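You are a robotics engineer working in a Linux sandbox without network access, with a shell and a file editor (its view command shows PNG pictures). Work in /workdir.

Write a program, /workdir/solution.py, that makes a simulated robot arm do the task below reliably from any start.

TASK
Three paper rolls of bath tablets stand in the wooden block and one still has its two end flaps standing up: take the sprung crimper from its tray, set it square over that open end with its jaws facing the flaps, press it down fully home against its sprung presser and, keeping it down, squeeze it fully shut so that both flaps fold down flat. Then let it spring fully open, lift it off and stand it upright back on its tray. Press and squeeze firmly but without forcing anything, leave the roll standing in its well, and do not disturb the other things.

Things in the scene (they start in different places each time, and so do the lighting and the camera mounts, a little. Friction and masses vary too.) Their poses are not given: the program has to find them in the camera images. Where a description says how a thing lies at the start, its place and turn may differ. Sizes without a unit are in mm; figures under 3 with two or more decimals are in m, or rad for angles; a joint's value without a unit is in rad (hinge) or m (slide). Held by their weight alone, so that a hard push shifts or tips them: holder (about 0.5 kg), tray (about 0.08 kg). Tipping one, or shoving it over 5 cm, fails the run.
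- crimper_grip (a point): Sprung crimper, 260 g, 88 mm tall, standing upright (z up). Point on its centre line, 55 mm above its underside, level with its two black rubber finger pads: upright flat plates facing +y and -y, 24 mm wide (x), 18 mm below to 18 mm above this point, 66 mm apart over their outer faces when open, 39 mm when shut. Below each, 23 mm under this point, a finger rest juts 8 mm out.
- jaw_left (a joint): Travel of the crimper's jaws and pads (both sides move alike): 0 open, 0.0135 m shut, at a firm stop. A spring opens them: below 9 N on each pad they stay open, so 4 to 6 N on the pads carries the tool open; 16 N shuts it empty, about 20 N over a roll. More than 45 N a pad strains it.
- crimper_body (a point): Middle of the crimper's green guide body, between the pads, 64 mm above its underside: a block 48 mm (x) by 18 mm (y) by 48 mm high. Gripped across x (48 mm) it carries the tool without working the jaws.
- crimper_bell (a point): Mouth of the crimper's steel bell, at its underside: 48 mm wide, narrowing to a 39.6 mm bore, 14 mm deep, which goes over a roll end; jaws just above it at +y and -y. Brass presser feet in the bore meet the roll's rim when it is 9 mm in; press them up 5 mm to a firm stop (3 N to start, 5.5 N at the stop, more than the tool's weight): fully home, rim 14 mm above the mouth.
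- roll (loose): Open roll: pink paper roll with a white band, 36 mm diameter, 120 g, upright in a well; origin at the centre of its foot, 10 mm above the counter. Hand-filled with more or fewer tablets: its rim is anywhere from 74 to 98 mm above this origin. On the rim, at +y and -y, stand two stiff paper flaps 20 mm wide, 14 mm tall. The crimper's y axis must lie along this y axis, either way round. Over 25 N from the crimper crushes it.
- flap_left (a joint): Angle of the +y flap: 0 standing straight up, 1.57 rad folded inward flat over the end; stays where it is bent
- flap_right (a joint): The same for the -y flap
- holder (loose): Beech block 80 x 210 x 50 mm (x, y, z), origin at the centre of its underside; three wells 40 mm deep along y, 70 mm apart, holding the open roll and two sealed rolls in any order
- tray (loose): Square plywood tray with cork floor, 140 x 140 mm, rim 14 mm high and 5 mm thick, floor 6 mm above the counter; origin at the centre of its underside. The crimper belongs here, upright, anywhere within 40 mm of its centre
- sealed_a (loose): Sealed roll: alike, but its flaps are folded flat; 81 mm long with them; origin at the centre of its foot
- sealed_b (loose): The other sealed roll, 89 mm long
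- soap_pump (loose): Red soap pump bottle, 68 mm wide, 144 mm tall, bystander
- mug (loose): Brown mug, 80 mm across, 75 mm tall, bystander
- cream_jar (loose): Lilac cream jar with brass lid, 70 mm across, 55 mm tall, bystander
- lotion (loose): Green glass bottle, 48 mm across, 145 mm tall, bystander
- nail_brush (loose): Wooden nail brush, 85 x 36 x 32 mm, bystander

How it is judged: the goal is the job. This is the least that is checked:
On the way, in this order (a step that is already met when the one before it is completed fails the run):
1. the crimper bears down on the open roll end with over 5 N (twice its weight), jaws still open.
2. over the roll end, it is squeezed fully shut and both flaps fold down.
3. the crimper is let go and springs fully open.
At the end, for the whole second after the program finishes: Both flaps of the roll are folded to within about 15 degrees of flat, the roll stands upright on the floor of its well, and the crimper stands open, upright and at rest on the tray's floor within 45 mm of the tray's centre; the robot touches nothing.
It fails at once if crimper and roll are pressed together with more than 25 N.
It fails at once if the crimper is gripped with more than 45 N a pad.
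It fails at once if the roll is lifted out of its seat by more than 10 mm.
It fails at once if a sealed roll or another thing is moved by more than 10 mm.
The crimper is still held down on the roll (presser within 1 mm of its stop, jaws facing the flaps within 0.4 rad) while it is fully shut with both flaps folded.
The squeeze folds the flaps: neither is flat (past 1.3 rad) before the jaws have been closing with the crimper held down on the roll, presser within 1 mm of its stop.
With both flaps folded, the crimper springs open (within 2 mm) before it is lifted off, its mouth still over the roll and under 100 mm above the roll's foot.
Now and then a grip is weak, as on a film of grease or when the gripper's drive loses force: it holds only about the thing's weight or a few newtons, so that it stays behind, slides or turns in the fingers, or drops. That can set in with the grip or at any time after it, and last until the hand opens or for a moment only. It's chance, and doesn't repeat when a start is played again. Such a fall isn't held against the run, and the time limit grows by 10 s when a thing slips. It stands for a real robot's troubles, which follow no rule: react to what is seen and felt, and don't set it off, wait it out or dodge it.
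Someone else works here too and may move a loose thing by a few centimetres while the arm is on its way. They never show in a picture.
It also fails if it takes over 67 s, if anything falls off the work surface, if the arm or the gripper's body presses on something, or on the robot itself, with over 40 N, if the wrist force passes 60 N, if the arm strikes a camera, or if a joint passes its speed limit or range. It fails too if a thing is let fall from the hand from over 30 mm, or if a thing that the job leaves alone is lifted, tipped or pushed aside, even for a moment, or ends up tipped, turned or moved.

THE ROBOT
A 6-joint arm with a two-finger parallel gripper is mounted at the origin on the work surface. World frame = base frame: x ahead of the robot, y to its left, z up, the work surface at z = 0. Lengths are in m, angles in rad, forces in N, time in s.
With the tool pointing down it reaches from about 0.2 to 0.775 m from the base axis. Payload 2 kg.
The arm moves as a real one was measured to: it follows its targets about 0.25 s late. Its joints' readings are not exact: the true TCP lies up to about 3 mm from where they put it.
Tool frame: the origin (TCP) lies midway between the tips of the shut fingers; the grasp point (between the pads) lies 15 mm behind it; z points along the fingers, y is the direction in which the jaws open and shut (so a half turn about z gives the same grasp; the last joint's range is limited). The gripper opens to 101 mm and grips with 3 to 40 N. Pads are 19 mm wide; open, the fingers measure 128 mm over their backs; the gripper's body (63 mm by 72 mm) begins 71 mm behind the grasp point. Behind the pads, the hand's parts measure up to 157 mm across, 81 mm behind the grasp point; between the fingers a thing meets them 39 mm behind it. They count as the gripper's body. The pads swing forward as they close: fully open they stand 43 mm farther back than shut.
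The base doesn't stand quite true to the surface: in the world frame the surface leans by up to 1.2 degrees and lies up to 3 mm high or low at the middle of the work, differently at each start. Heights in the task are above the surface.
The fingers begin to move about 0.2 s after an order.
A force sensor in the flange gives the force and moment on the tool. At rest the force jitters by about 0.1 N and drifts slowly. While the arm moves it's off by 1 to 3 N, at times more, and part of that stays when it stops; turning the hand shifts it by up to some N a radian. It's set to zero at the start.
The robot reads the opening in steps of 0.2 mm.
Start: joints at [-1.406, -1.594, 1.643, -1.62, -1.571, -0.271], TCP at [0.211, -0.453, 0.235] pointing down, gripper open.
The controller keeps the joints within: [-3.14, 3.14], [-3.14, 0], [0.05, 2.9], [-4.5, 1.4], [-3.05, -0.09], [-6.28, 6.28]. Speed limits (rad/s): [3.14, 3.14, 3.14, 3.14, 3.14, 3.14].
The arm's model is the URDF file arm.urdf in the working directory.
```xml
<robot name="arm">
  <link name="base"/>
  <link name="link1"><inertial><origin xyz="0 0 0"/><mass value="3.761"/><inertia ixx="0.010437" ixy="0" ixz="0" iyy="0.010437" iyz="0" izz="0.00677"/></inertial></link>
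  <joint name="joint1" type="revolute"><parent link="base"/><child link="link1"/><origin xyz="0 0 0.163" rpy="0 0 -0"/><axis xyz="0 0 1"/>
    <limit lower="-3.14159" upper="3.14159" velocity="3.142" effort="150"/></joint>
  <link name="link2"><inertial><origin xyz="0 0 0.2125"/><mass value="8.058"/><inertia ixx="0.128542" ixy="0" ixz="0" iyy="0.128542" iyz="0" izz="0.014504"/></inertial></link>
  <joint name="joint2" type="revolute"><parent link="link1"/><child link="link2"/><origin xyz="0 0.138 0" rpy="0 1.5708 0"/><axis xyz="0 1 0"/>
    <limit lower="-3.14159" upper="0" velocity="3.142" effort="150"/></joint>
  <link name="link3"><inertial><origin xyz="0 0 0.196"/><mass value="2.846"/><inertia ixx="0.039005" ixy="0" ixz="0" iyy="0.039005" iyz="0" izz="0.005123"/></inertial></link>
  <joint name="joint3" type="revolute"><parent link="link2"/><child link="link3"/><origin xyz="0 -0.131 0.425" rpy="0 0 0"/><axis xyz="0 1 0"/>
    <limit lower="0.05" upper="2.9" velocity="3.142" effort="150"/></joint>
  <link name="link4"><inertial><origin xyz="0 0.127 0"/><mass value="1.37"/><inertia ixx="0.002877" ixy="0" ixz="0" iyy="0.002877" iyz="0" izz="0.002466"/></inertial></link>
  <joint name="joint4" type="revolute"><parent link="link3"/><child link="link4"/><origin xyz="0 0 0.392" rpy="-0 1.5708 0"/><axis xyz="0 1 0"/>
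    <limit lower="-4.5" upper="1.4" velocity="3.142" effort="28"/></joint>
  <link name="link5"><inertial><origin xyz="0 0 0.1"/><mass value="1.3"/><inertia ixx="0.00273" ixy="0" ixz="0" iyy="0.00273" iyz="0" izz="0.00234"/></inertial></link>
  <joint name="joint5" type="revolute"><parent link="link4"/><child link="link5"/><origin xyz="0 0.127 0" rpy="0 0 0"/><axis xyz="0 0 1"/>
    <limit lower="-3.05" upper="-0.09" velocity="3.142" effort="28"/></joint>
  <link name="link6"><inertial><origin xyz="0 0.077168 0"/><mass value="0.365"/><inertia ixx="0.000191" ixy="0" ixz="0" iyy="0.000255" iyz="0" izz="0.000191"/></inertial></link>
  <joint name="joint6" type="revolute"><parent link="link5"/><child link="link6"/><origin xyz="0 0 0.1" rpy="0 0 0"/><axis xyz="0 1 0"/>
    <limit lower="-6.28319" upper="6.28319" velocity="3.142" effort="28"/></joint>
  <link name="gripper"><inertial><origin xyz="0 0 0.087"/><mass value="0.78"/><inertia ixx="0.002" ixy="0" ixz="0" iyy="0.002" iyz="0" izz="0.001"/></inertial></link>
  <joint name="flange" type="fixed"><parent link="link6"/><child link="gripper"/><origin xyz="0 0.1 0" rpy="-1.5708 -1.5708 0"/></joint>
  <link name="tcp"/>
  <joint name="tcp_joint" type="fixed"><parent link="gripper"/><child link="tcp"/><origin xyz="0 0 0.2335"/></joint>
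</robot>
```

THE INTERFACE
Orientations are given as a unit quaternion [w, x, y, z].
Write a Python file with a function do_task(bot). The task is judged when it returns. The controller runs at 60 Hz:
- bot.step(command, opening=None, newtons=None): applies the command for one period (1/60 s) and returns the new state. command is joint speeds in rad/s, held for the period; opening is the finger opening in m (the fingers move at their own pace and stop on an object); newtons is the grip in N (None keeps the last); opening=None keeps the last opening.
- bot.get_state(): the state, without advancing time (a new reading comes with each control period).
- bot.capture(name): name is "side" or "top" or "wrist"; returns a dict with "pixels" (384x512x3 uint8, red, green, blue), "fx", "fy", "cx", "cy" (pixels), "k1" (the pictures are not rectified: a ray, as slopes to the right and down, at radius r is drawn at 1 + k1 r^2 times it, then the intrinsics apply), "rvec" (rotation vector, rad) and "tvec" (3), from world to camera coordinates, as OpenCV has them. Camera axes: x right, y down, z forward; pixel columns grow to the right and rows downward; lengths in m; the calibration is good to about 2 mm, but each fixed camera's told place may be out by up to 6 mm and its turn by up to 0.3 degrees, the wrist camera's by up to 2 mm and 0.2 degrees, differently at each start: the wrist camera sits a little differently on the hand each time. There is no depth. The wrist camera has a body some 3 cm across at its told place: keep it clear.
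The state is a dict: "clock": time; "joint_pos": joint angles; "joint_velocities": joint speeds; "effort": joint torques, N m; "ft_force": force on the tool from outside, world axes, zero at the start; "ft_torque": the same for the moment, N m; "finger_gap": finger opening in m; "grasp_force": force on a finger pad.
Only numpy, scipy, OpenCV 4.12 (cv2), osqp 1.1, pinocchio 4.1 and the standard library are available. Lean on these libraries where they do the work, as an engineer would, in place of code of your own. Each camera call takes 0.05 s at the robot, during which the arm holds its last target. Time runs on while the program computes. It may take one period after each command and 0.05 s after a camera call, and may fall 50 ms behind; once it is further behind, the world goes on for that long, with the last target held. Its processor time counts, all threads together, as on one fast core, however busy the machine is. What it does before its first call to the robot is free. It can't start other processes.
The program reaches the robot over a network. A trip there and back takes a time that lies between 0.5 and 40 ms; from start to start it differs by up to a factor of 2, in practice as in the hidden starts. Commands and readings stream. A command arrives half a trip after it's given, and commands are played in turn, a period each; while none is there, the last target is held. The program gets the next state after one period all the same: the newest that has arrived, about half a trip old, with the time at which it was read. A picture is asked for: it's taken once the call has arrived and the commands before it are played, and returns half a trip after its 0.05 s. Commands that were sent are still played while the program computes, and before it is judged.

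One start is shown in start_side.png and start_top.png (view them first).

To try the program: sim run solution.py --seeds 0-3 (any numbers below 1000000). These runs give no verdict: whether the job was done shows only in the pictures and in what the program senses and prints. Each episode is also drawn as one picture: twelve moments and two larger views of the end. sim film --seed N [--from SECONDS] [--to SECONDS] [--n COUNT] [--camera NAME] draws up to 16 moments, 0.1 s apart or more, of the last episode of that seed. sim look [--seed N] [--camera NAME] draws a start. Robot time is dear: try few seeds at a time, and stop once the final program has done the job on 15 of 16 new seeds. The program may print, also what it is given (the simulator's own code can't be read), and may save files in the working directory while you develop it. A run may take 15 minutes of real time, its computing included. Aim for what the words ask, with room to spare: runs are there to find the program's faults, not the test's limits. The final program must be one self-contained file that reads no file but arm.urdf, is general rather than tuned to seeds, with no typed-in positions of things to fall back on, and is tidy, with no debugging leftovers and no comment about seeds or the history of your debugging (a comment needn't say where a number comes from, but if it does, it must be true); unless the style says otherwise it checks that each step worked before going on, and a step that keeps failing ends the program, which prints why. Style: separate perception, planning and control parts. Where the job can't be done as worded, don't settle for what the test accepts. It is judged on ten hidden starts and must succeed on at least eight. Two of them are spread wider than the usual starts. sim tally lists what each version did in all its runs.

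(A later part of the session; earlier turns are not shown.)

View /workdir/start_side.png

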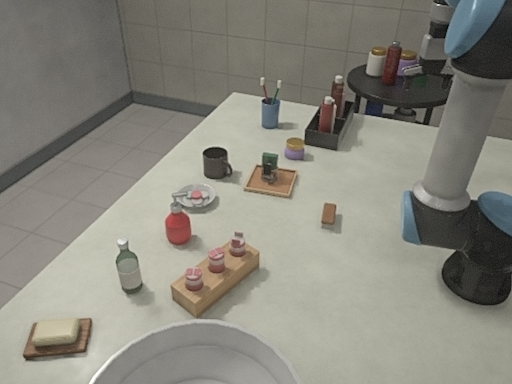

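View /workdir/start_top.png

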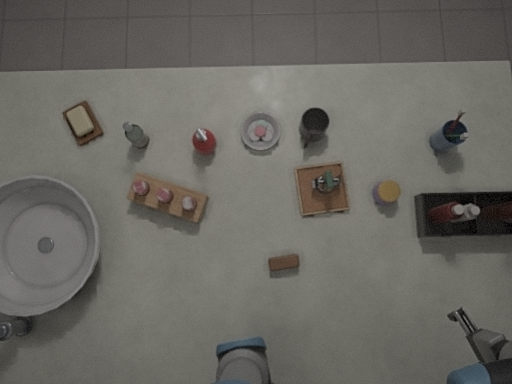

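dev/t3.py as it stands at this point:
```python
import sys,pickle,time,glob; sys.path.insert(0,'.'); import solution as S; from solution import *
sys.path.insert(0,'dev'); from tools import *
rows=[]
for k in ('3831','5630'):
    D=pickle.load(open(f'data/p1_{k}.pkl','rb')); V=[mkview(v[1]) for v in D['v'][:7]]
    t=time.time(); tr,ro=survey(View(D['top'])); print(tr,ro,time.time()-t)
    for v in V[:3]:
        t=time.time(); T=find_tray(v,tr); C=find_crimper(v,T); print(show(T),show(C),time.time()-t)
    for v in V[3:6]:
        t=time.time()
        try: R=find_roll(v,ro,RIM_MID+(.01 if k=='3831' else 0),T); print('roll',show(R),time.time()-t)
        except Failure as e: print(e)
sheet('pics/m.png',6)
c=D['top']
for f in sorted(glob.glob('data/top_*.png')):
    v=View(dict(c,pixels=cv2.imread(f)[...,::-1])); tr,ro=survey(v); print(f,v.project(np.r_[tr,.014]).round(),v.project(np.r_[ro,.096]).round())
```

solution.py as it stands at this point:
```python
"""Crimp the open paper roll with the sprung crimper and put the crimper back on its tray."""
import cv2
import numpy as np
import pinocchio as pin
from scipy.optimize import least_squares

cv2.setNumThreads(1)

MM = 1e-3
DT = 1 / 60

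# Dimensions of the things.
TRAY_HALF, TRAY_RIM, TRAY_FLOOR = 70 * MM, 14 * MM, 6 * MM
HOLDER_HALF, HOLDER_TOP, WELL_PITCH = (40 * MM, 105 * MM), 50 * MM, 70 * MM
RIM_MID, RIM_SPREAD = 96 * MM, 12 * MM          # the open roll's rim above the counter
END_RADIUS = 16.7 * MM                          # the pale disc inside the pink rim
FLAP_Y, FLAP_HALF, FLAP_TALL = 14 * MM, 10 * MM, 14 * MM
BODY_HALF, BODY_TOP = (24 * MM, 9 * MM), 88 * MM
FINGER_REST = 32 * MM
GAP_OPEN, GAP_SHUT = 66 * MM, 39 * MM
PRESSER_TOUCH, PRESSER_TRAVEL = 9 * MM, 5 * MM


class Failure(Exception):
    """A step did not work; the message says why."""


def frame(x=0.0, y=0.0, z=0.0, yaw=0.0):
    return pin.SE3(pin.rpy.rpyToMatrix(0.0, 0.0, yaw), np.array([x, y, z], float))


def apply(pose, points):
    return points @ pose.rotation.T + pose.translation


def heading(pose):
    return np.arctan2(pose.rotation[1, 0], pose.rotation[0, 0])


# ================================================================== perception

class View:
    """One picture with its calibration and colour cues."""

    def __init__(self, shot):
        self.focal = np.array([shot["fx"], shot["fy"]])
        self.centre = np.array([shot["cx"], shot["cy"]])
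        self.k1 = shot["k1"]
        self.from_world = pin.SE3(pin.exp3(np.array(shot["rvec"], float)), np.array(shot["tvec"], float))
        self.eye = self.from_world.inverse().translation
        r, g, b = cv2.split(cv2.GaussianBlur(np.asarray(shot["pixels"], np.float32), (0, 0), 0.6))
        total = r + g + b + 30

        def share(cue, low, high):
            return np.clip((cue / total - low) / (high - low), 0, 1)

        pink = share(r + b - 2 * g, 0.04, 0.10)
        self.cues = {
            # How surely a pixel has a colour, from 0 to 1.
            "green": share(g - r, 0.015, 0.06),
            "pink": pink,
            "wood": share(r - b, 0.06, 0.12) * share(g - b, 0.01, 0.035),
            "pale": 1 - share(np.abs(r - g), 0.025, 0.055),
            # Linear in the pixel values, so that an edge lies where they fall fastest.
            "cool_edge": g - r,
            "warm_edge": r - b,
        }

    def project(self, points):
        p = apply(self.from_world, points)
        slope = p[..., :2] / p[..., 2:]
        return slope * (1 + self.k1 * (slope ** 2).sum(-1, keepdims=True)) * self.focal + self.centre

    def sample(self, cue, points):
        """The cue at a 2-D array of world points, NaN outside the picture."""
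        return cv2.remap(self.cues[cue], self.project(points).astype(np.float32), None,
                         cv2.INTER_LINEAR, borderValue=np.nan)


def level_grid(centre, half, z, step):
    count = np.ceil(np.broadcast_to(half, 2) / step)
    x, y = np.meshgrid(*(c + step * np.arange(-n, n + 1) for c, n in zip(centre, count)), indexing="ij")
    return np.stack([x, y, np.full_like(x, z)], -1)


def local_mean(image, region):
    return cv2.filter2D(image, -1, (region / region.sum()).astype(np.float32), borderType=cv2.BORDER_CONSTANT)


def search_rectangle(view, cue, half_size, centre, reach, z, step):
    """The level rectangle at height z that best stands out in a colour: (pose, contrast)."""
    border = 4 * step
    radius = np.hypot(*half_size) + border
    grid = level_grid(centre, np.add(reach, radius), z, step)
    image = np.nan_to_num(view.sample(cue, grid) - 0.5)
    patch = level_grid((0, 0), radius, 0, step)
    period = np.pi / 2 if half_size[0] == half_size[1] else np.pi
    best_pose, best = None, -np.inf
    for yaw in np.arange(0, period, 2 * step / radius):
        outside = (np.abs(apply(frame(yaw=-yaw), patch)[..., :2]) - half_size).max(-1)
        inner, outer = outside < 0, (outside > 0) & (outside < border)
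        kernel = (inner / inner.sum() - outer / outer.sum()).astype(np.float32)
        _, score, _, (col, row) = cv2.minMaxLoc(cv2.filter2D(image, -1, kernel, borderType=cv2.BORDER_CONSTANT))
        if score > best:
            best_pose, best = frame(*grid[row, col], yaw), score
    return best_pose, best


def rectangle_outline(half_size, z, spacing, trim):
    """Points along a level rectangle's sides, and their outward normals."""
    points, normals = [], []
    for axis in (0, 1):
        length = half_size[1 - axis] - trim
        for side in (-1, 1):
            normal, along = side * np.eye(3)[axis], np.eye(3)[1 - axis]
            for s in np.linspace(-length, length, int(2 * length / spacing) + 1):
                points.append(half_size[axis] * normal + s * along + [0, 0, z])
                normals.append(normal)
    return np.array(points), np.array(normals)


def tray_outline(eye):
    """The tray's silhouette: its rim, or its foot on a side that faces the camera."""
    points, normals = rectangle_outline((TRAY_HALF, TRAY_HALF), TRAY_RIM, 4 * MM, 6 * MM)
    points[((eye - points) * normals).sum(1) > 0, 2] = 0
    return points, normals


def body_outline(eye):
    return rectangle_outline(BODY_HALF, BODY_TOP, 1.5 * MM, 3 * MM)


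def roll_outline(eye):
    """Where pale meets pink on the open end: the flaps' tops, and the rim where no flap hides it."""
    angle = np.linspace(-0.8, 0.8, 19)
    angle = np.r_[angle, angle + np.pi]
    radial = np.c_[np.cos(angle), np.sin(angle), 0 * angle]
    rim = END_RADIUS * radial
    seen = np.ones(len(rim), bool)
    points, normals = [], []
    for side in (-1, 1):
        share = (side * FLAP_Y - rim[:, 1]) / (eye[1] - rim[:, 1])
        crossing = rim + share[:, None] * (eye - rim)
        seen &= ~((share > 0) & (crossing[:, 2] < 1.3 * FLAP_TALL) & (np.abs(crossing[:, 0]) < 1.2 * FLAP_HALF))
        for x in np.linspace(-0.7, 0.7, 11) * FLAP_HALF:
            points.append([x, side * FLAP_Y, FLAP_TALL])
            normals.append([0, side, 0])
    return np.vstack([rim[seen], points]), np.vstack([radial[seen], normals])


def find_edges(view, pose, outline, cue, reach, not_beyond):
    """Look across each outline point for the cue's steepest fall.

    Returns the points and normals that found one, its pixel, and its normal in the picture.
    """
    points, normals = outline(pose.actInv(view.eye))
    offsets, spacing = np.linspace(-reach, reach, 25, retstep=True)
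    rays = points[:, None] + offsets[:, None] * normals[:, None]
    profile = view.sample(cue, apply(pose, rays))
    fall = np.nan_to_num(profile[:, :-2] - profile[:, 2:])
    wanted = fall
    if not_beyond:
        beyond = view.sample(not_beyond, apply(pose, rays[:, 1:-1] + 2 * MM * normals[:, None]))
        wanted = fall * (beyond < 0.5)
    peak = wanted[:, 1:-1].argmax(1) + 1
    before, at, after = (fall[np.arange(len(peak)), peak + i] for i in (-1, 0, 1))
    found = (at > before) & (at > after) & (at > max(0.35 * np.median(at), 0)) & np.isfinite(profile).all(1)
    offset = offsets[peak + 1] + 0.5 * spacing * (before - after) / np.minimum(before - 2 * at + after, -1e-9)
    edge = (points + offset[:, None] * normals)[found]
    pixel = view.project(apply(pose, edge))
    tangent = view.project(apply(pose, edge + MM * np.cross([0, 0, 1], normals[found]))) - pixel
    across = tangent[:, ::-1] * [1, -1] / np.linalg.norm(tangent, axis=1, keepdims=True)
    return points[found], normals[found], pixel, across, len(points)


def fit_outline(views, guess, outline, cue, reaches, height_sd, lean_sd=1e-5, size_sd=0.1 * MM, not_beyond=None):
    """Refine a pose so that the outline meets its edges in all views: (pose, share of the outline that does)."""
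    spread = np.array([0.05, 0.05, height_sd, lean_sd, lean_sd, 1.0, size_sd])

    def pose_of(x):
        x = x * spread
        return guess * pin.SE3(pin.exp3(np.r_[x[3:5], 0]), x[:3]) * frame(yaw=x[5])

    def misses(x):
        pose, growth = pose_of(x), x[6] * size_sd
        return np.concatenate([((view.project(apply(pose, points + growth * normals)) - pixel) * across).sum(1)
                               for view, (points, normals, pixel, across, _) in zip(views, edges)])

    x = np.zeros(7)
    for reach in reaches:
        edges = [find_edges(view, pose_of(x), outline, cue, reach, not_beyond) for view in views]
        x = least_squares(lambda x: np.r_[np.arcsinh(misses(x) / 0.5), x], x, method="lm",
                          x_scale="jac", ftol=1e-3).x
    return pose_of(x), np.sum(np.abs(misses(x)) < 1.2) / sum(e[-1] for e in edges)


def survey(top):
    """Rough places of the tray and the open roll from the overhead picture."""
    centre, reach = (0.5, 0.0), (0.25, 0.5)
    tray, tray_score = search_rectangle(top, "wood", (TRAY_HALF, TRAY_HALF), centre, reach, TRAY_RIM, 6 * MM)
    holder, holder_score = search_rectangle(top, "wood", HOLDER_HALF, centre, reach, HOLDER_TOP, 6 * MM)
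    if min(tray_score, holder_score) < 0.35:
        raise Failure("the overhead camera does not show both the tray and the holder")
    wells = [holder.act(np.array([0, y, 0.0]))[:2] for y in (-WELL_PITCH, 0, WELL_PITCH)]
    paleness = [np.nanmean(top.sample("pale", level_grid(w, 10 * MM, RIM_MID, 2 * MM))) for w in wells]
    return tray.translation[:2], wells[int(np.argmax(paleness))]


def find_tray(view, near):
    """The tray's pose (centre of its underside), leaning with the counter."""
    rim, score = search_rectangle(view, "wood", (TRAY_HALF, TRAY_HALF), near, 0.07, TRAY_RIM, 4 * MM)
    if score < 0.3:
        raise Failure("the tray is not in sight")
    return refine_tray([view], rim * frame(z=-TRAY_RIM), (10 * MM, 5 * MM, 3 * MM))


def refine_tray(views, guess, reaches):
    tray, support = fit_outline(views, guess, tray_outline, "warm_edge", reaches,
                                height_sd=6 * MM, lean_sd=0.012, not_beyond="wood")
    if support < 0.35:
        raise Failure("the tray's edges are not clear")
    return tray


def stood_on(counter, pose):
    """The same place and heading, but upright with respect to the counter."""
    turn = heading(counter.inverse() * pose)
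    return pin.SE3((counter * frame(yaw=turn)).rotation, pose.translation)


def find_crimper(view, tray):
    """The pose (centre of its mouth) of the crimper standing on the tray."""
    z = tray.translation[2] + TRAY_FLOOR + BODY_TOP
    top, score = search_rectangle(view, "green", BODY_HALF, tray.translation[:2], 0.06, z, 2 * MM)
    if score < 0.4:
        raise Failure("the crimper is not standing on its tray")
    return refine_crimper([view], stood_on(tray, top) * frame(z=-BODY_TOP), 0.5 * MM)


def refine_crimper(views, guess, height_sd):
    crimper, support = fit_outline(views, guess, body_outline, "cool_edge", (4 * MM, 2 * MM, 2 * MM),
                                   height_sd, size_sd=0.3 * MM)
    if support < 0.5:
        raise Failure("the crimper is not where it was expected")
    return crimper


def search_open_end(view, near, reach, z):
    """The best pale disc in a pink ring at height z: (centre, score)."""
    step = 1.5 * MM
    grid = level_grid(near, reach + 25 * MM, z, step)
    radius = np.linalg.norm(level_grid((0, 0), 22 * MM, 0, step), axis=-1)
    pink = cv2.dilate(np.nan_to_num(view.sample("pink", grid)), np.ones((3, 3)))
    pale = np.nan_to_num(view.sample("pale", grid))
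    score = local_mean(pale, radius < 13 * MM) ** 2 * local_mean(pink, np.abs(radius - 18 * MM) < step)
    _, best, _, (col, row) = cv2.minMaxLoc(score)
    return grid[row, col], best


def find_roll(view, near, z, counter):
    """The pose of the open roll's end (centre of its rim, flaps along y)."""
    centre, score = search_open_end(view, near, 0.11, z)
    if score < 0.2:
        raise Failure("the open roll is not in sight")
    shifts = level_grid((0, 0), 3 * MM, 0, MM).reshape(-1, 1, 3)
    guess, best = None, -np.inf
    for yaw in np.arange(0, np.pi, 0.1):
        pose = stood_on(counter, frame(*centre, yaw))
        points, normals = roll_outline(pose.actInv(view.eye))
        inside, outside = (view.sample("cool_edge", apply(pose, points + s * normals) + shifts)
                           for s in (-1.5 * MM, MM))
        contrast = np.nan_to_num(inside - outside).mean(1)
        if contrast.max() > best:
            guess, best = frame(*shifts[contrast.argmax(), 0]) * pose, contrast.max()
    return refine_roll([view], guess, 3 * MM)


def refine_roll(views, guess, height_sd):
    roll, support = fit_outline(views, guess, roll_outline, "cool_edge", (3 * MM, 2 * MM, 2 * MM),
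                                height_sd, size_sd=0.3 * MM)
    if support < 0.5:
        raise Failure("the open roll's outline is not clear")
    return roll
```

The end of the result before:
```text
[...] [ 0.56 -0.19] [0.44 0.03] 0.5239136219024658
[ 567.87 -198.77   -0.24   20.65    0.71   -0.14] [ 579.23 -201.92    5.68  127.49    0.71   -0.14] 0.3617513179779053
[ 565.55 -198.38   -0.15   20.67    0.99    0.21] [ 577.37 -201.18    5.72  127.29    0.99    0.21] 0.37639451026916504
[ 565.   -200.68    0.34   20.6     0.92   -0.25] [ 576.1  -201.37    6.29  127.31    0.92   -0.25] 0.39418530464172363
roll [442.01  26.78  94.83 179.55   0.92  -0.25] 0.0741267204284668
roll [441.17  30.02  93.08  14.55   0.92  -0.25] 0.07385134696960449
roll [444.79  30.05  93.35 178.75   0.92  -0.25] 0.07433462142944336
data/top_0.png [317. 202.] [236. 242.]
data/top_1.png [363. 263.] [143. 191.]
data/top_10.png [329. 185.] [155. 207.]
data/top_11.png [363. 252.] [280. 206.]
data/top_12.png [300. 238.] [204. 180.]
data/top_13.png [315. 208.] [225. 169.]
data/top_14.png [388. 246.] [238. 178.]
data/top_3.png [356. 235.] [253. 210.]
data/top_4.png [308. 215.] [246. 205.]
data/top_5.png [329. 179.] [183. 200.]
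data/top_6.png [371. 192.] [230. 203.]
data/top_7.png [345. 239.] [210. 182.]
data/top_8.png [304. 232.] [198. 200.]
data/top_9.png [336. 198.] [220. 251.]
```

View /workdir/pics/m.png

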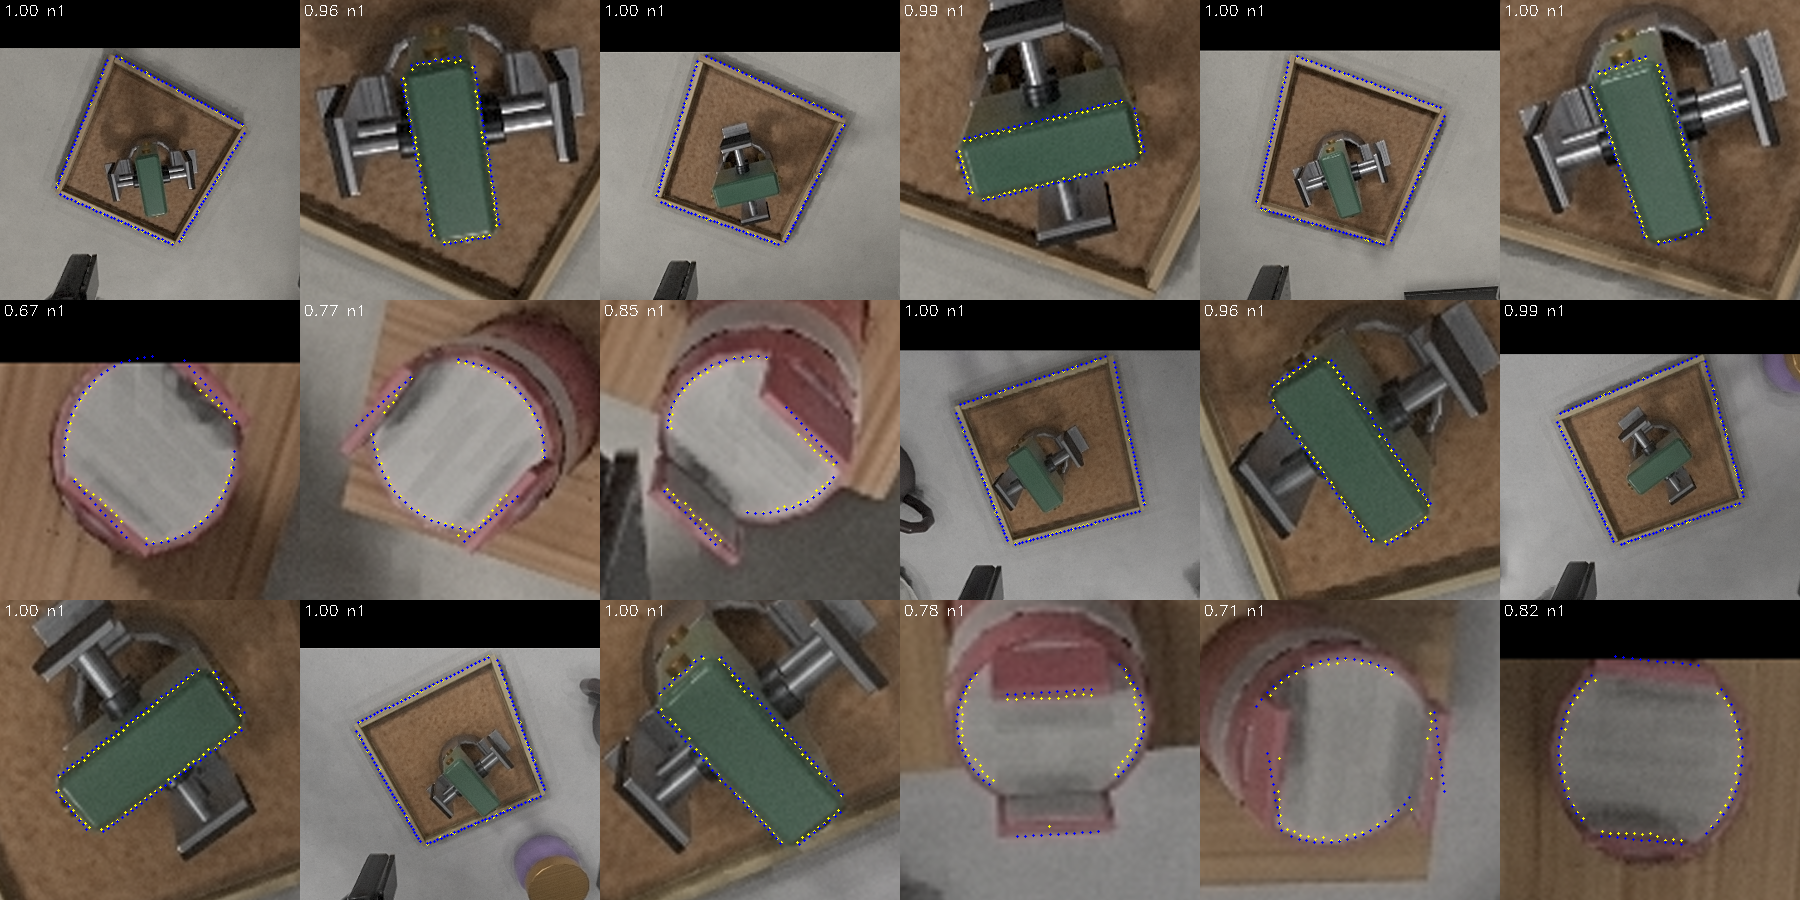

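```bash
cd /workdir; python - <<'E'
s=open('solution.py').read()
s=s.replace("FLAP_Y, FLAP_HALF, FLAP_TALL = 14 * MM, 10 * MM, 14 * MM","FLAP_Y, FLAP_HALF, FLAP_TALL = 13 * MM, 10 * MM, 14 * MM\nFLAP_BORDER = 1.5 * MM                          # pink margin round a flap's pale inner face")
s=s.replace("""        for x in np.linspace(-0.7, 0.7, 11) * FLAP_HALF:
            points.append([x, side * FLAP_Y, FLAP_TALL])""","""        top = FLAP_TALL - FLAP_BORDER * (side * eye[1] < FLAP_Y)
        for x in np.linspace(-0.8, 0.8, 13) * FLAP_HALF:
            points.append([x, side * FLAP_Y, top])""")
open('solution.py','w').write(s)
E
python dev/t3.py | grep roll
cp solution.py dev/part_perc.py
cat > dev/part_ctl.py <<'E'


# ===================================================================== control

def smooth(u):
    """Minimum-jerk progress from 0 to 1."""
    u = np.clip(u, 0, 1)
    return u ** 3 * (10 - 15 * u + 6 * u * u)


def shifted(pose, offset):
    return pin.SE3(pose.rotation, pose.translation + offset)


def swing(gap):
    """How far the fingertips stand behind the TCP at an opening."""
    link, splay = 55 * MM, 0.0576
    return link * (np.sqrt(1 - splay ** 2) - np.sqrt(1 - (splay + gap / (2 * link)) ** 2))


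class Robot:
    """Streams Cartesian targets to the arm and keeps its latest readings."""

    LEAD = 0.125        # s: targets run ahead by this much, to offset part of the arm's lag
    SETTLE = 0.35       # s
    JOINT_SPEED = 2.6   # rad/s

    def __init__(self, bot):
        self.bot = bot
        self.model = pin.buildModelFromUrdf("arm.urdf")
        self.data = self.model.createData()
        self.tcp = self.model.getFrameId("tcp")
        self.state = bot.get_state()
        self.q = np.array(self.state["joint_pos"])
        self.q_sent = self.q.copy()
        self.target = self.forward(self.q)
        self.forces = deque([np.zeros(3)], maxlen=12)
        self.force_zero = np.zeros(3)
        self.opening = self.newtons = None
        self.watch = None

    def forward(self, q):
        pin.framesForwardKinematics(self.model, self.data, q)
        return self.data.oMf[self.tcp].copy()

    def inverse(self, pose):
        q = self.q
        for _ in range(2):
            error = pin.log6(self.forward(q).actInv(pose)).vector
            q = q + np.linalg.solve(pin.computeFrameJacobian(self.model, self.data, q, self.tcp), error)
        return q

    @property
    def pose(self):
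        return self.forward(np.array(self.state["joint_pos"]))

    @property
    def gap(self):
        return self.state["finger_gap"]

    @property
    def grip(self):
        return self.state["grasp_force"]

    def force(self, samples=3):
        return np.mean(list(self.forces)[-samples:], axis=0) - self.force_zero

    def tare(self):
        self.force_zero = np.mean(self.forces, axis=0)

    def fingers(self, opening, newtons):
        self.opening, self.newtons = opening, newtons

    def step(self, target):
        q = self.inverse(target)
        speed = (q + self.LEAD * (q - self.q) / DT - self.q_sent) / DT
        speed /= max(1.0, np.abs(speed).max() / self.JOINT_SPEED)
        self.state = self.bot.step(speed, self.opening, self.newtons)
        self.q, self.q_sent, self.target = q, self.q_sent + speed * DT, target
        self.forces.append(np.array(self.state["ft_force"]))
        if self.watch:
            self.watch()

    def wait(self, seconds):
        for _ in range(round(seconds / DT)):
            self.step(self.target)

    def move(self, goal, speed=0.35, stop=None):
        """Go straight to the goal at a mean speed; return False if stop() ended the move early."""
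        start = self.target
        shift, turn = goal.translation - start.translation, pin.log3(goal.rotation @ start.rotation.T)
        distance = np.linalg.norm(shift)
        seconds = max(0.3, distance / speed, 1.9 * np.sqrt(distance), np.linalg.norm(turn) / 1.1)
        count = int(np.ceil(seconds / DT))
        for u in smooth(np.arange(1, count + 1) / count):
            self.step(pin.SE3(pin.exp3(u * turn) @ start.rotation, start.translation + u * shift))
            if stop and stop():
                return False
        return True

    def look(self):
        self.wait(self.SETTLE)
        return View(self.bot.capture("wrist"))


# ==================================================================== planning

POINT_DOWN = pin.SE3(np.diag([1.0, -1.0, -1.0]), np.zeros(3))
CARRY_HEIGHT = 0.165


def nearer_way_round(pose, hand):
    """The pose or its half turn, whichever asks less turning of the hand."""
    return pose if np.cos(heading(pose) - heading(hand)) >= 0 else pose * frame(yaw=np.pi)


def grasp_pose(crimper):
    return crimper * frame(z=FINGER_REST + 2.5 * MM - swing(GAP_OPEN)) * POINT_DOWN


def do_task(bot):
    robot = Robot(bot)
    tray_xy, roll_xy = survey(View(bot.capture("top")))
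    robot.fingers(0.08, 6)
    robot.move(frame(*tray_xy, 0.15, heading(robot.target)) * frame(-0.03, -0.024) * POINT_DOWN)
    view = robot.look()
    tray = find_tray(view, tray_xy)
    crimper = nearer_way_round(find_crimper(view, tray), robot.target)
    print(show(tray), show(crimper))
    robot.move(crimper * frame(-0.045, -0.024, 0.12) * POINT_DOWN)
    v1 = robot.look()
    robot.move(crimper * frame(0, 0, 0.10) * POINT_DOWN)
    v2 = robot.look()
    tray = refine_tray([v1, v2], tray, (4 * MM, 3 * MM))
    crimper = refine_crimper([v1, v2], stood_on(tray, crimper), 3 * MM)
    print(show(tray), show(crimper))
    robot.tare()
    if not robot.move(grasp_pose(crimper), 0.08, lambda: robot.force()[2] > 8):
        return
    v3 = robot.look()
    crimper = refine_crimper([v1, v2, v3], crimper, 3 * MM)
    print(show(crimper))
    robot.move(grasp_pose(crimper))
    robot.fingers(0.03, 6)
    robot.wait(0.6)
    robot.look()
    robot.move(frame(z=0.015) * robot.target)
    v = robot.look()
    held = robot.pose.actInv(refine_crimper([v], frame(z=0.015) * crimper, 0.5 * MM))
    print('held', show(held), robot.gap, robot.grip, robot.force(10))
    hand = lambda c: c * held.inverse()
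    robot.move(hand(crimper * frame(z=CARRY_HEIGHT)))
    robot.move(hand(stood_on(tray, frame(*roll_xy, CARRY_HEIGHT + 0.005, heading(crimper))) * frame(-0.055, -0.024)))
    v = robot.look()
    roll = nearer_way_round(find_roll(v, roll_xy, RIM_MID, tray), robot.target)
    print('roll', show(roll))
    above = lambda x, y: hand(roll * frame(x, y, CARRY_HEIGHT - roll.translation[2]))
    robot.move(above(-0.075, -0.024))
    v1 = robot.look()
    roll = nearer_way_round(find_roll(v1, roll.translation[:2], roll.translation[2], tray), robot.target)
    robot.move(above(-0.025, 0))
    v2 = robot.look()
    roll = refine_roll([v1, v2], roll, 5 * MM)
    held = robot.pose.actInv(refine_crimper([v2], robot.pose * held, 0.5 * MM))
    print('roll', show(roll), 'held', show(held))
    robot.move(hand(roll * frame(z=0.03)))
    robot.look()
    robot.move(hand(roll * frame(z=0.018)))
    robot.look()
    robot.tare()
    up = tray.rotation[:, 2]
    print('press', robot.state['clock'])
    for i in range(60 * 6):
        f = robot.force() @ up
        robot.step(shifted(robot.target, -up * DT * (0.012 if f < 2 else 0.003)))
        if f > 7.5:
            break
    def hold(dz=0.0):
        f = robot.force() @ up
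        robot.step(shifted(robot.target, up * (dz + DT * np.clip((f - 11) * 0.25 * MM, -0.003, 0.01))))
    for i in range(90):
        hold()
    print('home', robot.state['clock'], show(roll.actInv(robot.pose * held)), robot.force())
    bot.capture("wrist")
    g0 = robot.gap
    g = g0
    for a, b, n in ((g0, GAP_SHUT - 1 * MM, 240), (GAP_SHUT - 1 * MM, GAP_OPEN, 180)):
        hist = deque([a] * 7, maxlen=7)
        for u in smooth(np.arange(1, n + 61) / n):
            g = a + u * (b - a)
            robot.fingers(g, 30)
            hist.append(g)
            hold(swing(hist[0]) - swing(hist[1]))
            if robot.force()[2] > 22:
                print('abort'); robot.move(frame(z=0.005) * robot.target); return
        print(robot.state['clock'], robot.gap, robot.grip)
        bot.capture("wrist")
    robot.fingers(0.03, 6)
    robot.wait(0.6)
    robot.move(above(0, 0), 0.08)
    robot.move(above(-0.05, 0))
    robot.look()
E
cat > dev/wrap.py <<'E'


def show(T): return np.r_[T.translation*1e3,np.degrees(heading(T)),np.degrees(T.rotation[:2,2])].round(1)
_task=do_task
def do_task(bot):
    import pickle,traceback
    log=[];shots=[]
    class B:
        def get_state(s): return bot.get_state()
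        def step(s,c,o=None,n=None):
            st=bot.step(c,o,n); log.append((st,np.array(c),o,n)); return st
        def capture(s,n):
            c=bot.capture(n); shots.append((n,len(log),c)); return c
    try: _task(B())
    except Exception: print(traceback.format_exc())
    key='%04d'%(int(abs(shots[0][2]['tvec'][0])*1e6)%10000)
    pickle.dump((log,shots),open('data/r_%s.pkl'%key,'wb')); print('log',key)
E
(sed 's/^import cv2/from collections import deque\n\nimport cv2/' dev/part_perc.py; cat dev/part_ctl.py dev/wrap.py) > dev/try.py; sim run dev/try.py --seeds 1
```

```text
roll [570.3  299.56 103.77 137.97  -0.01  -0.27] 0.07768392562866211
roll [566.96 302.29 104.61 136.72  -0.01  -0.27] 0.07746291160583496
roll [569.69 306.35 103.75 136.13  -0.01  -0.27] 0.08335638046264648
the open roll's outline is not clear
roll [441.24  29.85  92.78  -0.36   0.92  -0.25] 0.0747535228729248
roll [444.85  30.71  93.18  -3.42   0.92  -0.25] 0.07932662963867188
seed 1: ran (21.02 s, 1.12 s of it while the program computed)
  peaks (forces smoothed over 0.04 s; joint_speed as a share of its limit): {'wrist_N': 44.56, 'joint_speed': 0.72}
  printed:
    [ 5.673e+02 -1.983e+02 -2.000e-01  2.060e+01  6.000e-01 -1.000e-01] [ 5.791e+02 -2.012e+02  5.600e+00 -5.270e+01  6.000e-01 -1.000e-01]
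    [ 5.671e+02 -1.981e+02 -0.000e+00  2.070e+01  1.300e+00  2.000e-01] [ 5.779e+02 -2.009e+02  3.800e+00 -5.270e+01  1.300e+00  2.000e-01]
    [ 5.778e+02 -2.010e+02  3.500e+00 -5.260e+01  1.300e+00  2.000e-01]
    held [ 1.1 -1.4 20.9 -0.5 -0.   0. ] 0.065455 8.656501956684224 [ 0.43168129 -0.26260871 -2.34707556]
    roll [ 4.44e+02  3.22e+01  9.43e+01 -2.50e+00  1.30e+00  2.00e-01]
    roll [ 4.429e+02  3.170e+01  9.840e+01 -1.100e+00  1.300e+00  2.000e-01] held [ 0.6 -1.6 21.1  0.4 -0.   0. ]
    press 13.7833
    home 19.2917 [  0.3  -0.  -16.4   0.   -0.1   0. ] [-2.04925515  0.5679258  10.94628789]
    abort
    log 4864
seed 1 drawn, picture: /workdir/pics/film_5_1.png
1 run
```

```bash
cd /workdir; cat > dev/trace.py <<'E'
import sys,pickle,numpy as np,pinocchio as pin,cv2
log,shots=pickle.load(open('data/r_%s.pkl'%sys.argv[1],'rb'))
m=pin.buildModelFromUrdf('arm.urdf'); d=m.createData(); f=m.getFrameId('tcp')
def fk(q): pin.framesForwardKinematics(m,d,np.array(q)); return d.oMf[f].translation*1e3
q=np.array(log[0][0]['joint_pos']); a=sys.argv
rng=[(float(a[i]),float(a[i+1]),int(a[i+2])) for i in range(2,len(a),3)]
for i,(s,c,o,n) in enumerate(log):
    q=q+c/60
    if any(t0<=s['clock']<=t1 and i%k==0 for t0,t1,k in rng):
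        p=fk(s['joint_pos']); print('%.2f xy %.1f %.1f z %.2f cmd %.2f | F %5.1f %5.1f %5.1f | o %.1f n %.1f gap %.1f g %.1f'%(s['clock'],*p,fk(q)[2],*s['ft_force'],(o or 0)*1e3,n or 0,s['finger_gap']*1e3,s['grasp_force']))
ims=[cv2.putText(c['pixels'][...,::-1].copy(),'%.1f'%log[max(k-1,0)][0]['clock'],(5,20),0,.7,(0,255,255),2) for n,k,c in shots]; ims+=[ims[0]*0]*(-len(ims)%4)
cv2.imwrite('pics/m.png',np.vstack([np.hstack(ims[i:i+4]) for i in range(0,len(ims),4)]))
E
python dev/trace.py 4864 6 7.8 4 13.5 19.3 8 19.3 22 2
```

View /workdir/pics/m.png

```text
6.02 xy 578.3 -200.9 z 24.84 cmd 24.57 | F   0.5   0.8   0.2 | o 80.0 n 6.0 gap 80.0 g 0.0
6.08 xy 578.3 -200.9 z 24.78 cmd 24.45 | F   0.5   0.6   0.4 | o 80.0 n 6.0 gap 80.0 g 0.0
6.15 xy 578.3 -200.9 z 24.74 cmd 24.49 | F   0.4   0.7   0.3 | o 80.0 n 6.0 gap 80.0 g 0.0
6.22 xy 578.3 -200.9 z 24.65 cmd 24.56 | F   0.3   0.8   0.3 | o 30.0 n 6.0 gap 80.0 g 0.0
6.28 xy 578.3 -200.9 z 24.59 cmd 24.56 | F   0.3   0.8   0.1 | o 30.0 n 6.0 gap 80.0 g 0.0
6.35 xy 578.3 -200.9 z 24.58 cmd 24.56 | F   0.3   0.6   0.1 | o 30.0 n 6.0 gap 80.0 g 0.0
6.42 xy 578.3 -200.9 z 24.56 cmd 24.56 | F   0.3   0.7   0.2 | o 30.0 n 6.0 gap 80.0 g 0.0
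6.48 xy 578.3 -200.9 z 24.58 cmd 24.56 | F   0.5   0.7  -0.2 | o 30.0 n 6.0 gap 72.9 g 0.0
6.55 xy 578.4 -201.0 z 24.71 cmd 24.56 | F  -2.3   1.4   8.1 | o 30.0 n 6.0 gap 65.9 g 4.8
6.62 xy 578.5 -201.1 z 24.96 cmd 24.56 | F  -0.5   1.1   4.7 | o 30.0 n 6.0 gap 65.9 g 5.8
6.68 xy 578.5 -201.1 z 24.96 cmd 24.56 | F  -0.5   1.1   4.5 | o 30.0 n 6.0 gap 65.9 g 5.8
6.75 xy 578.5 -201.1 z 24.94 cmd 24.56 | F  -0.3   1.2   4.7 | o 30.0 n 6.0 gap 65.9 g 5.8
6.82 xy 578.5 -201.1 z 24.96 cmd 24.56 | F  -0.4   1.1   4.6 | o 30.0 n 6.0 gap 65.9 g 5.8
6.88 xy 578.5 -201.0 z 24.96 cmd 24.56 | F  -0.4   1.3   4.7 | o 30.0 n 6.0 gap 65.9 g 5.8
6.95 xy 578.5 -201.1 z 24.95 cmd 24.56 | F  -0.4   1.2   4.6 | o 30.0 n 6.0 gap 65.9 g 5.8
7.02 xy 578.5 -201.0 z 24.96 cmd 24.56 | F  -0.3   1.2   4.8 | o 30.0 n 6.0 gap 65.9 g 5.8
7.08 xy 578.5 -201.1 z 24.94 cmd 24.56 | F  -0.4   1.1   4.9 | o 30.0 n 6.0 gap 65.9 g 5.8
7.15 xy 578.5 -201.1 z 24.94 cmd 24.56 | F  -0.4   1.1   4.8 | o 30.0 n 6.0 gap 65.9 g 5.8
7.28 xy 578.5 -201.0 z 24.94 cmd 30.31 | F  -0.2   1.1   4.7 | o 30.0 n 6.0 gap 65.9 g 5.8
7.35 xy 578.4 -201.0 z 25.10 cmd 41.60 | F   0.2   0.4   1.8 | o 30.0 n 6.0 gap 65.7 g 6.5
7.42 xy 578.1 -200.8 z 26.64 cmd 46.40 | F   0.2   0.7  -3.8 | o 30.0 n 6.0 gap 65.5 g 8.6
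7.48 xy 578.0 -200.7 z 30.86 cmd 42.08 | F   0.5   0.8  -2.7 | o 30.0 n 6.0 gap 65.5 g 8.6
7.55 xy 578.2 -200.8 z 35.69 cmd 39.56 | F   0.3   0.2  -2.1 | o 30.0 n 6.0 gap 65.5 g 8.7
7.62 xy 578.3 -200.9 z 38.30 cmd 39.56 | F   0.4   0.8  -2.7 | o 30.0 n 6.0 gap 65.5 g 8.7
7.68 xy 578.3 -200.9 z 39.11 cmd 39.56 | F   0.9   0.3  -2.6 | o 30.0 n 6.0 gap 65.5 g 8.7
7.75 xy 578.2 -200.8 z 39.30 cmd 39.56 | F   0.9   0.4  -2.6 | o 30.0 n 6.0 gap 65.5 g 8.7
13.50 xy 442.9 30.2 z 138.91 cmd 137.45 | F   1.2   3.8  -2.6 | o 30.0 n 6.0 gap 65.5 g 8.6
13.63 xy 442.9 30.3 z 137.38 cmd 137.45 | F   1.4   3.3  -2.5 | o 30.0 n 6.0 gap 65.5 g 8.6
13.77 xy 442.9 30.3 z 137.24 cmd 137.45 | F   1.6   3.7  -2.4 | o 30.0 n 6.0 gap 65.5 g 8.7
13.97 xy 443.0 30.2 z 137.13 cmd 134.55 | F   1.8   3.5  -2.0 | o 30.0 n 6.0 gap 65.5 g 8.7
14.11 xy 442.9 30.2 z 135.85 cmd 132.96 | F   1.6   3.5  -2.0 | o 30.0 n 6.0 gap 65.5 g 8.7
14.24 xy 442.9 30.2 z 134.29 cmd 131.36 | F   1.6   3.8  -1.9 | o 30.0 n 6.0 gap 65.5 g 8.7
14.38 xy 442.9 30.2 z 132.69 cmd 129.76 | F   1.1   3.6  -2.1 | o 30.0 n 6.0 gap 65.5 g 8.7
14.51 xy 442.8 30.2 z 131.09 cmd 128.16 | F   1.2   3.9  -2.7 | o 30.0 n 6.0 gap 65.5 g 8.7
14.64 xy 442.8 30.2 z 129.45 cmd 126.56 | F   1.3   3.9  -2.1 | o 30.0 n 6.0 gap 65.5 g 8.7
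14.78 xy 442.7 30.2 z 127.88 cmd 124.96 | F   1.7   3.6  -2.5 | o 30.0 n 6.0 gap 65.5 g 8.7
14.91 xy 442.7 30.2 z 126.25 cmd 123.36 | F   1.2   3.7  -2.1 | o 30.0 n 6.0 gap 65.5 g 8.7
15.04 xy 442.7 30.2 z 124.65 cmd 121.76 | F   1.4   3.4  -2.2 | o 30.0 n 6.0 gap 65.5 g 8.7
15.18 xy 442.6 30.2 z 123.06 cmd 120.16 | F   1.3   3.2  -2.2 | o 30.0 n 6.0 gap 65.5 g 8.7
15.31 xy 442.6 30.2 z 121.50 cmd 118.56 | F   1.3   3.6  -2.7 | o 30.0 n 6.0 gap 65.5 g 8.7
15.44 xy 442.6 30.2 z 119.87 cmd 116.96 | F   1.6   3.3  -1.9 | o 30.0 n 6.0 gap 65.5 g 8.7
15.57 xy 442.5 30.2 z 118.29 cmd 115.36 | F   1.3   3.3  -2.5 | o 30.0 n 6.0 gap 65.5 g 8.7
15.71 xy 442.5 30.2 z 116.67 cmd 113.76 | F   0.9   3.4  -2.6 | o 30.0 n 6.0 gap 65.5 g 8.7
15.84 xy 442.5 30.2 z 115.07 cmd 112.16 | F   1.1   3.3  -2.6 | o 30.0 n 6.0 gap 65.5 g 8.7
15.97 xy 442.4 30.2 z 113.46 cmd 110.56 | F   1.1   3.3  -2.3 | o 30.0 n 6.0 gap 65.5 g 8.7
16.11 xy 442.4 30.2 z 111.88 cmd 108.96 | F   0.8   2.8  -2.2 | o 30.0 n 6.0 gap 65.5 g 8.7
16.24 xy 442.3 30.2 z 110.27 cmd 107.36 | F   1.1   3.7  -2.0 | o 30.0 n 6.0 gap 65.5 g 8.7
16.38 xy 442.3 30.2 z 108.69 cmd 105.76 | F   1.2   3.2  -1.9 | o 30.0 n 6.0 gap 65.5 g 8.7
16.51 xy 442.5 30.1 z 107.30 cmd 106.04 | F   0.6   3.3   1.2 | o 30.0 n 6.0 gap 65.7 g 9.8
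16.64 xy 442.4 30.1 z 106.52 cmd 105.64 | F   1.0   3.7   1.9 | o 30.0 n 6.0 gap 65.7 g 9.9
16.77 xy 442.4 30.1 z 106.09 cmd 105.24 | F   0.7   3.6   2.1 | o 30.0 n 6.0 gap 65.7 g 9.9
16.91 xy 442.4 30.1 z 105.72 cmd 104.84 | F   0.6   3.6   2.2 | o 30.0 n 6.0 gap 65.7 g 10.0
17.04 xy 442.5 30.1 z 105.34 cmd 104.44 | F   0.4   3.4   2.5 | o 30.0 n 6.0 gap 65.7 g 10.0
17.18 xy 442.5 30.1 z 104.94 cmd 104.04 | F   0.6   3.9   2.6 | o 30.0 n 6.0 gap 65.7 g 10.0
17.31 xy 442.5 30.1 z 104.57 cmd 103.64 | F   0.6   3.8   2.8 | o 30.0 n 6.0 gap 65.7 g 10.1
17.44 xy 442.4 30.1 z 104.14 cmd 103.24 | F   0.5   3.7   3.1 | o 30.0 n 6.0 gap 65.7 g 10.1
17.57 xy 442.4 30.1 z 103.77 cmd 102.84 | F   0.4   3.8   3.2 | o 30.0 n 6.0 gap 65.7 g 10.2
17.71 xy 442.5 30.1 z 103.37 cmd 102.44 | F   0.5   4.0   3.2 | o 30.0 n 6.0 gap 65.7 g 10.2
17.84 xy 442.6 30.1 z 103.17 cmd 102.48 | F  -0.3   4.4   8.1 | o 30.0 n 6.0 gap 65.7 g 11.3
17.98 xy 442.7 30.1 z 103.06 cmd 102.56 | F  -0.7   4.3   9.6 | o 30.0 n 6.0 gap 65.7 g 11.5
18.11 xy 442.7 30.0 z 103.09 cmd 102.60 | F  -0.6   4.4   9.5 | o 30.0 n 6.0 gap 65.7 g 11.4
18.24 xy 442.7 30.1 z 103.08 cmd 102.61 | F  -0.6   4.3   9.2 | o 30.0 n 6.0 gap 65.7 g 11.3
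18.38 xy 442.6 30.1 z 103.08 cmd 102.61 | F  -0.5   4.2   9.1 | o 30.0 n 6.0 gap 65.7 g 11.2
18.51 xy 442.6 30.1 z 103.09 cmd 102.62 | F  -0.6   4.1   8.8 | o 30.0 n 6.0 gap 65.7 g 11.2
18.64 xy 442.7 30.1 z 103.11 cmd 102.61 | F  -0.4   4.2   8.8 | o 30.0 n 6.0 gap 65.7 g 11.1
18.77 xy 442.7 30.1 z 103.11 cmd 102.61 | F  -0.5   4.1   8.6 | o 30.0 n 6.0 gap 65.7 g 11.1
18.91 xy 442.6 30.1 z 103.08 cmd 102.61 | F  -0.4   4.1   8.6 | o 30.0 n 6.0 gap 65.7 g 11.1
19.04 xy 442.6 30.1 z 103.08 cmd 102.62 | F  -0.5   4.1   8.6 | o 30.0 n 6.0 gap 65.7 g 11.1
19.18 xy 442.7 30.0 z 103.11 cmd 102.62 | F  -0.5   4.2   8.8 | o 30.0 n 6.0 gap 65.7 g 11.1
19.38 xy 442.6 30.1 z 103.11 cmd 102.61 | F  -0.6   4.1   8.7 | o 65.7 n 30.0 gap 65.7 g 11.1
19.41 xy 443.2 29.9 z 103.70 cmd 102.96 | F  -6.7   5.1  54.1 | o 65.7 n 30.0 gap 60.5 g 30.1
19.44 xy 444.0 29.7 z 104.78 cmd 103.09 | F  -6.7   5.2  44.7 | o 65.7 n 30.0 gap 58.5 g 30.5
19.48 xy 444.1 29.7 z 105.05 cmd 104.57 | F  -6.9   5.4  44.1 | o 65.7 n 30.0 gap 58.0 g 30.4
19.51 xy 444.1 29.7 z 105.15 cmd 106.52 | F  -6.8   5.2  44.4 | o 65.7 n 30.0 gap 57.8 g 30.4
19.54 xy 444.1 29.7 z 105.27 cmd 108.33 | F  -6.9   4.8  43.5 | o 65.7 n 30.0 gap 57.6 g 30.4
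19.57 xy 444.0 29.7 z 105.47 cmd 109.55 | F  -6.5   5.3  42.3 | o 65.7 n 30.0 gap 57.1 g 30.4
19.61 xy 443.5 29.9 z 105.37 cmd 109.93 | F  -0.6   3.5   4.4 | o 65.7 n 30.0 gap 60.3 g 16.8
19.64 xy 442.7 30.1 z 105.04 cmd 109.47 | F  -0.7   3.5   2.9 | o 65.7 n 30.0 gap 64.5 g 14.3
19.68 xy 442.5 30.1 z 105.34 cmd 108.50 | F   0.4   3.5   2.0 | o 65.7 n 30.0 gap 65.7 g 11.9
19.71 xy 442.5 30.1 z 106.03 cmd 107.72 | F   0.8   3.2   1.7 | o 65.7 n 30.0 gap 65.7 g 10.2
```

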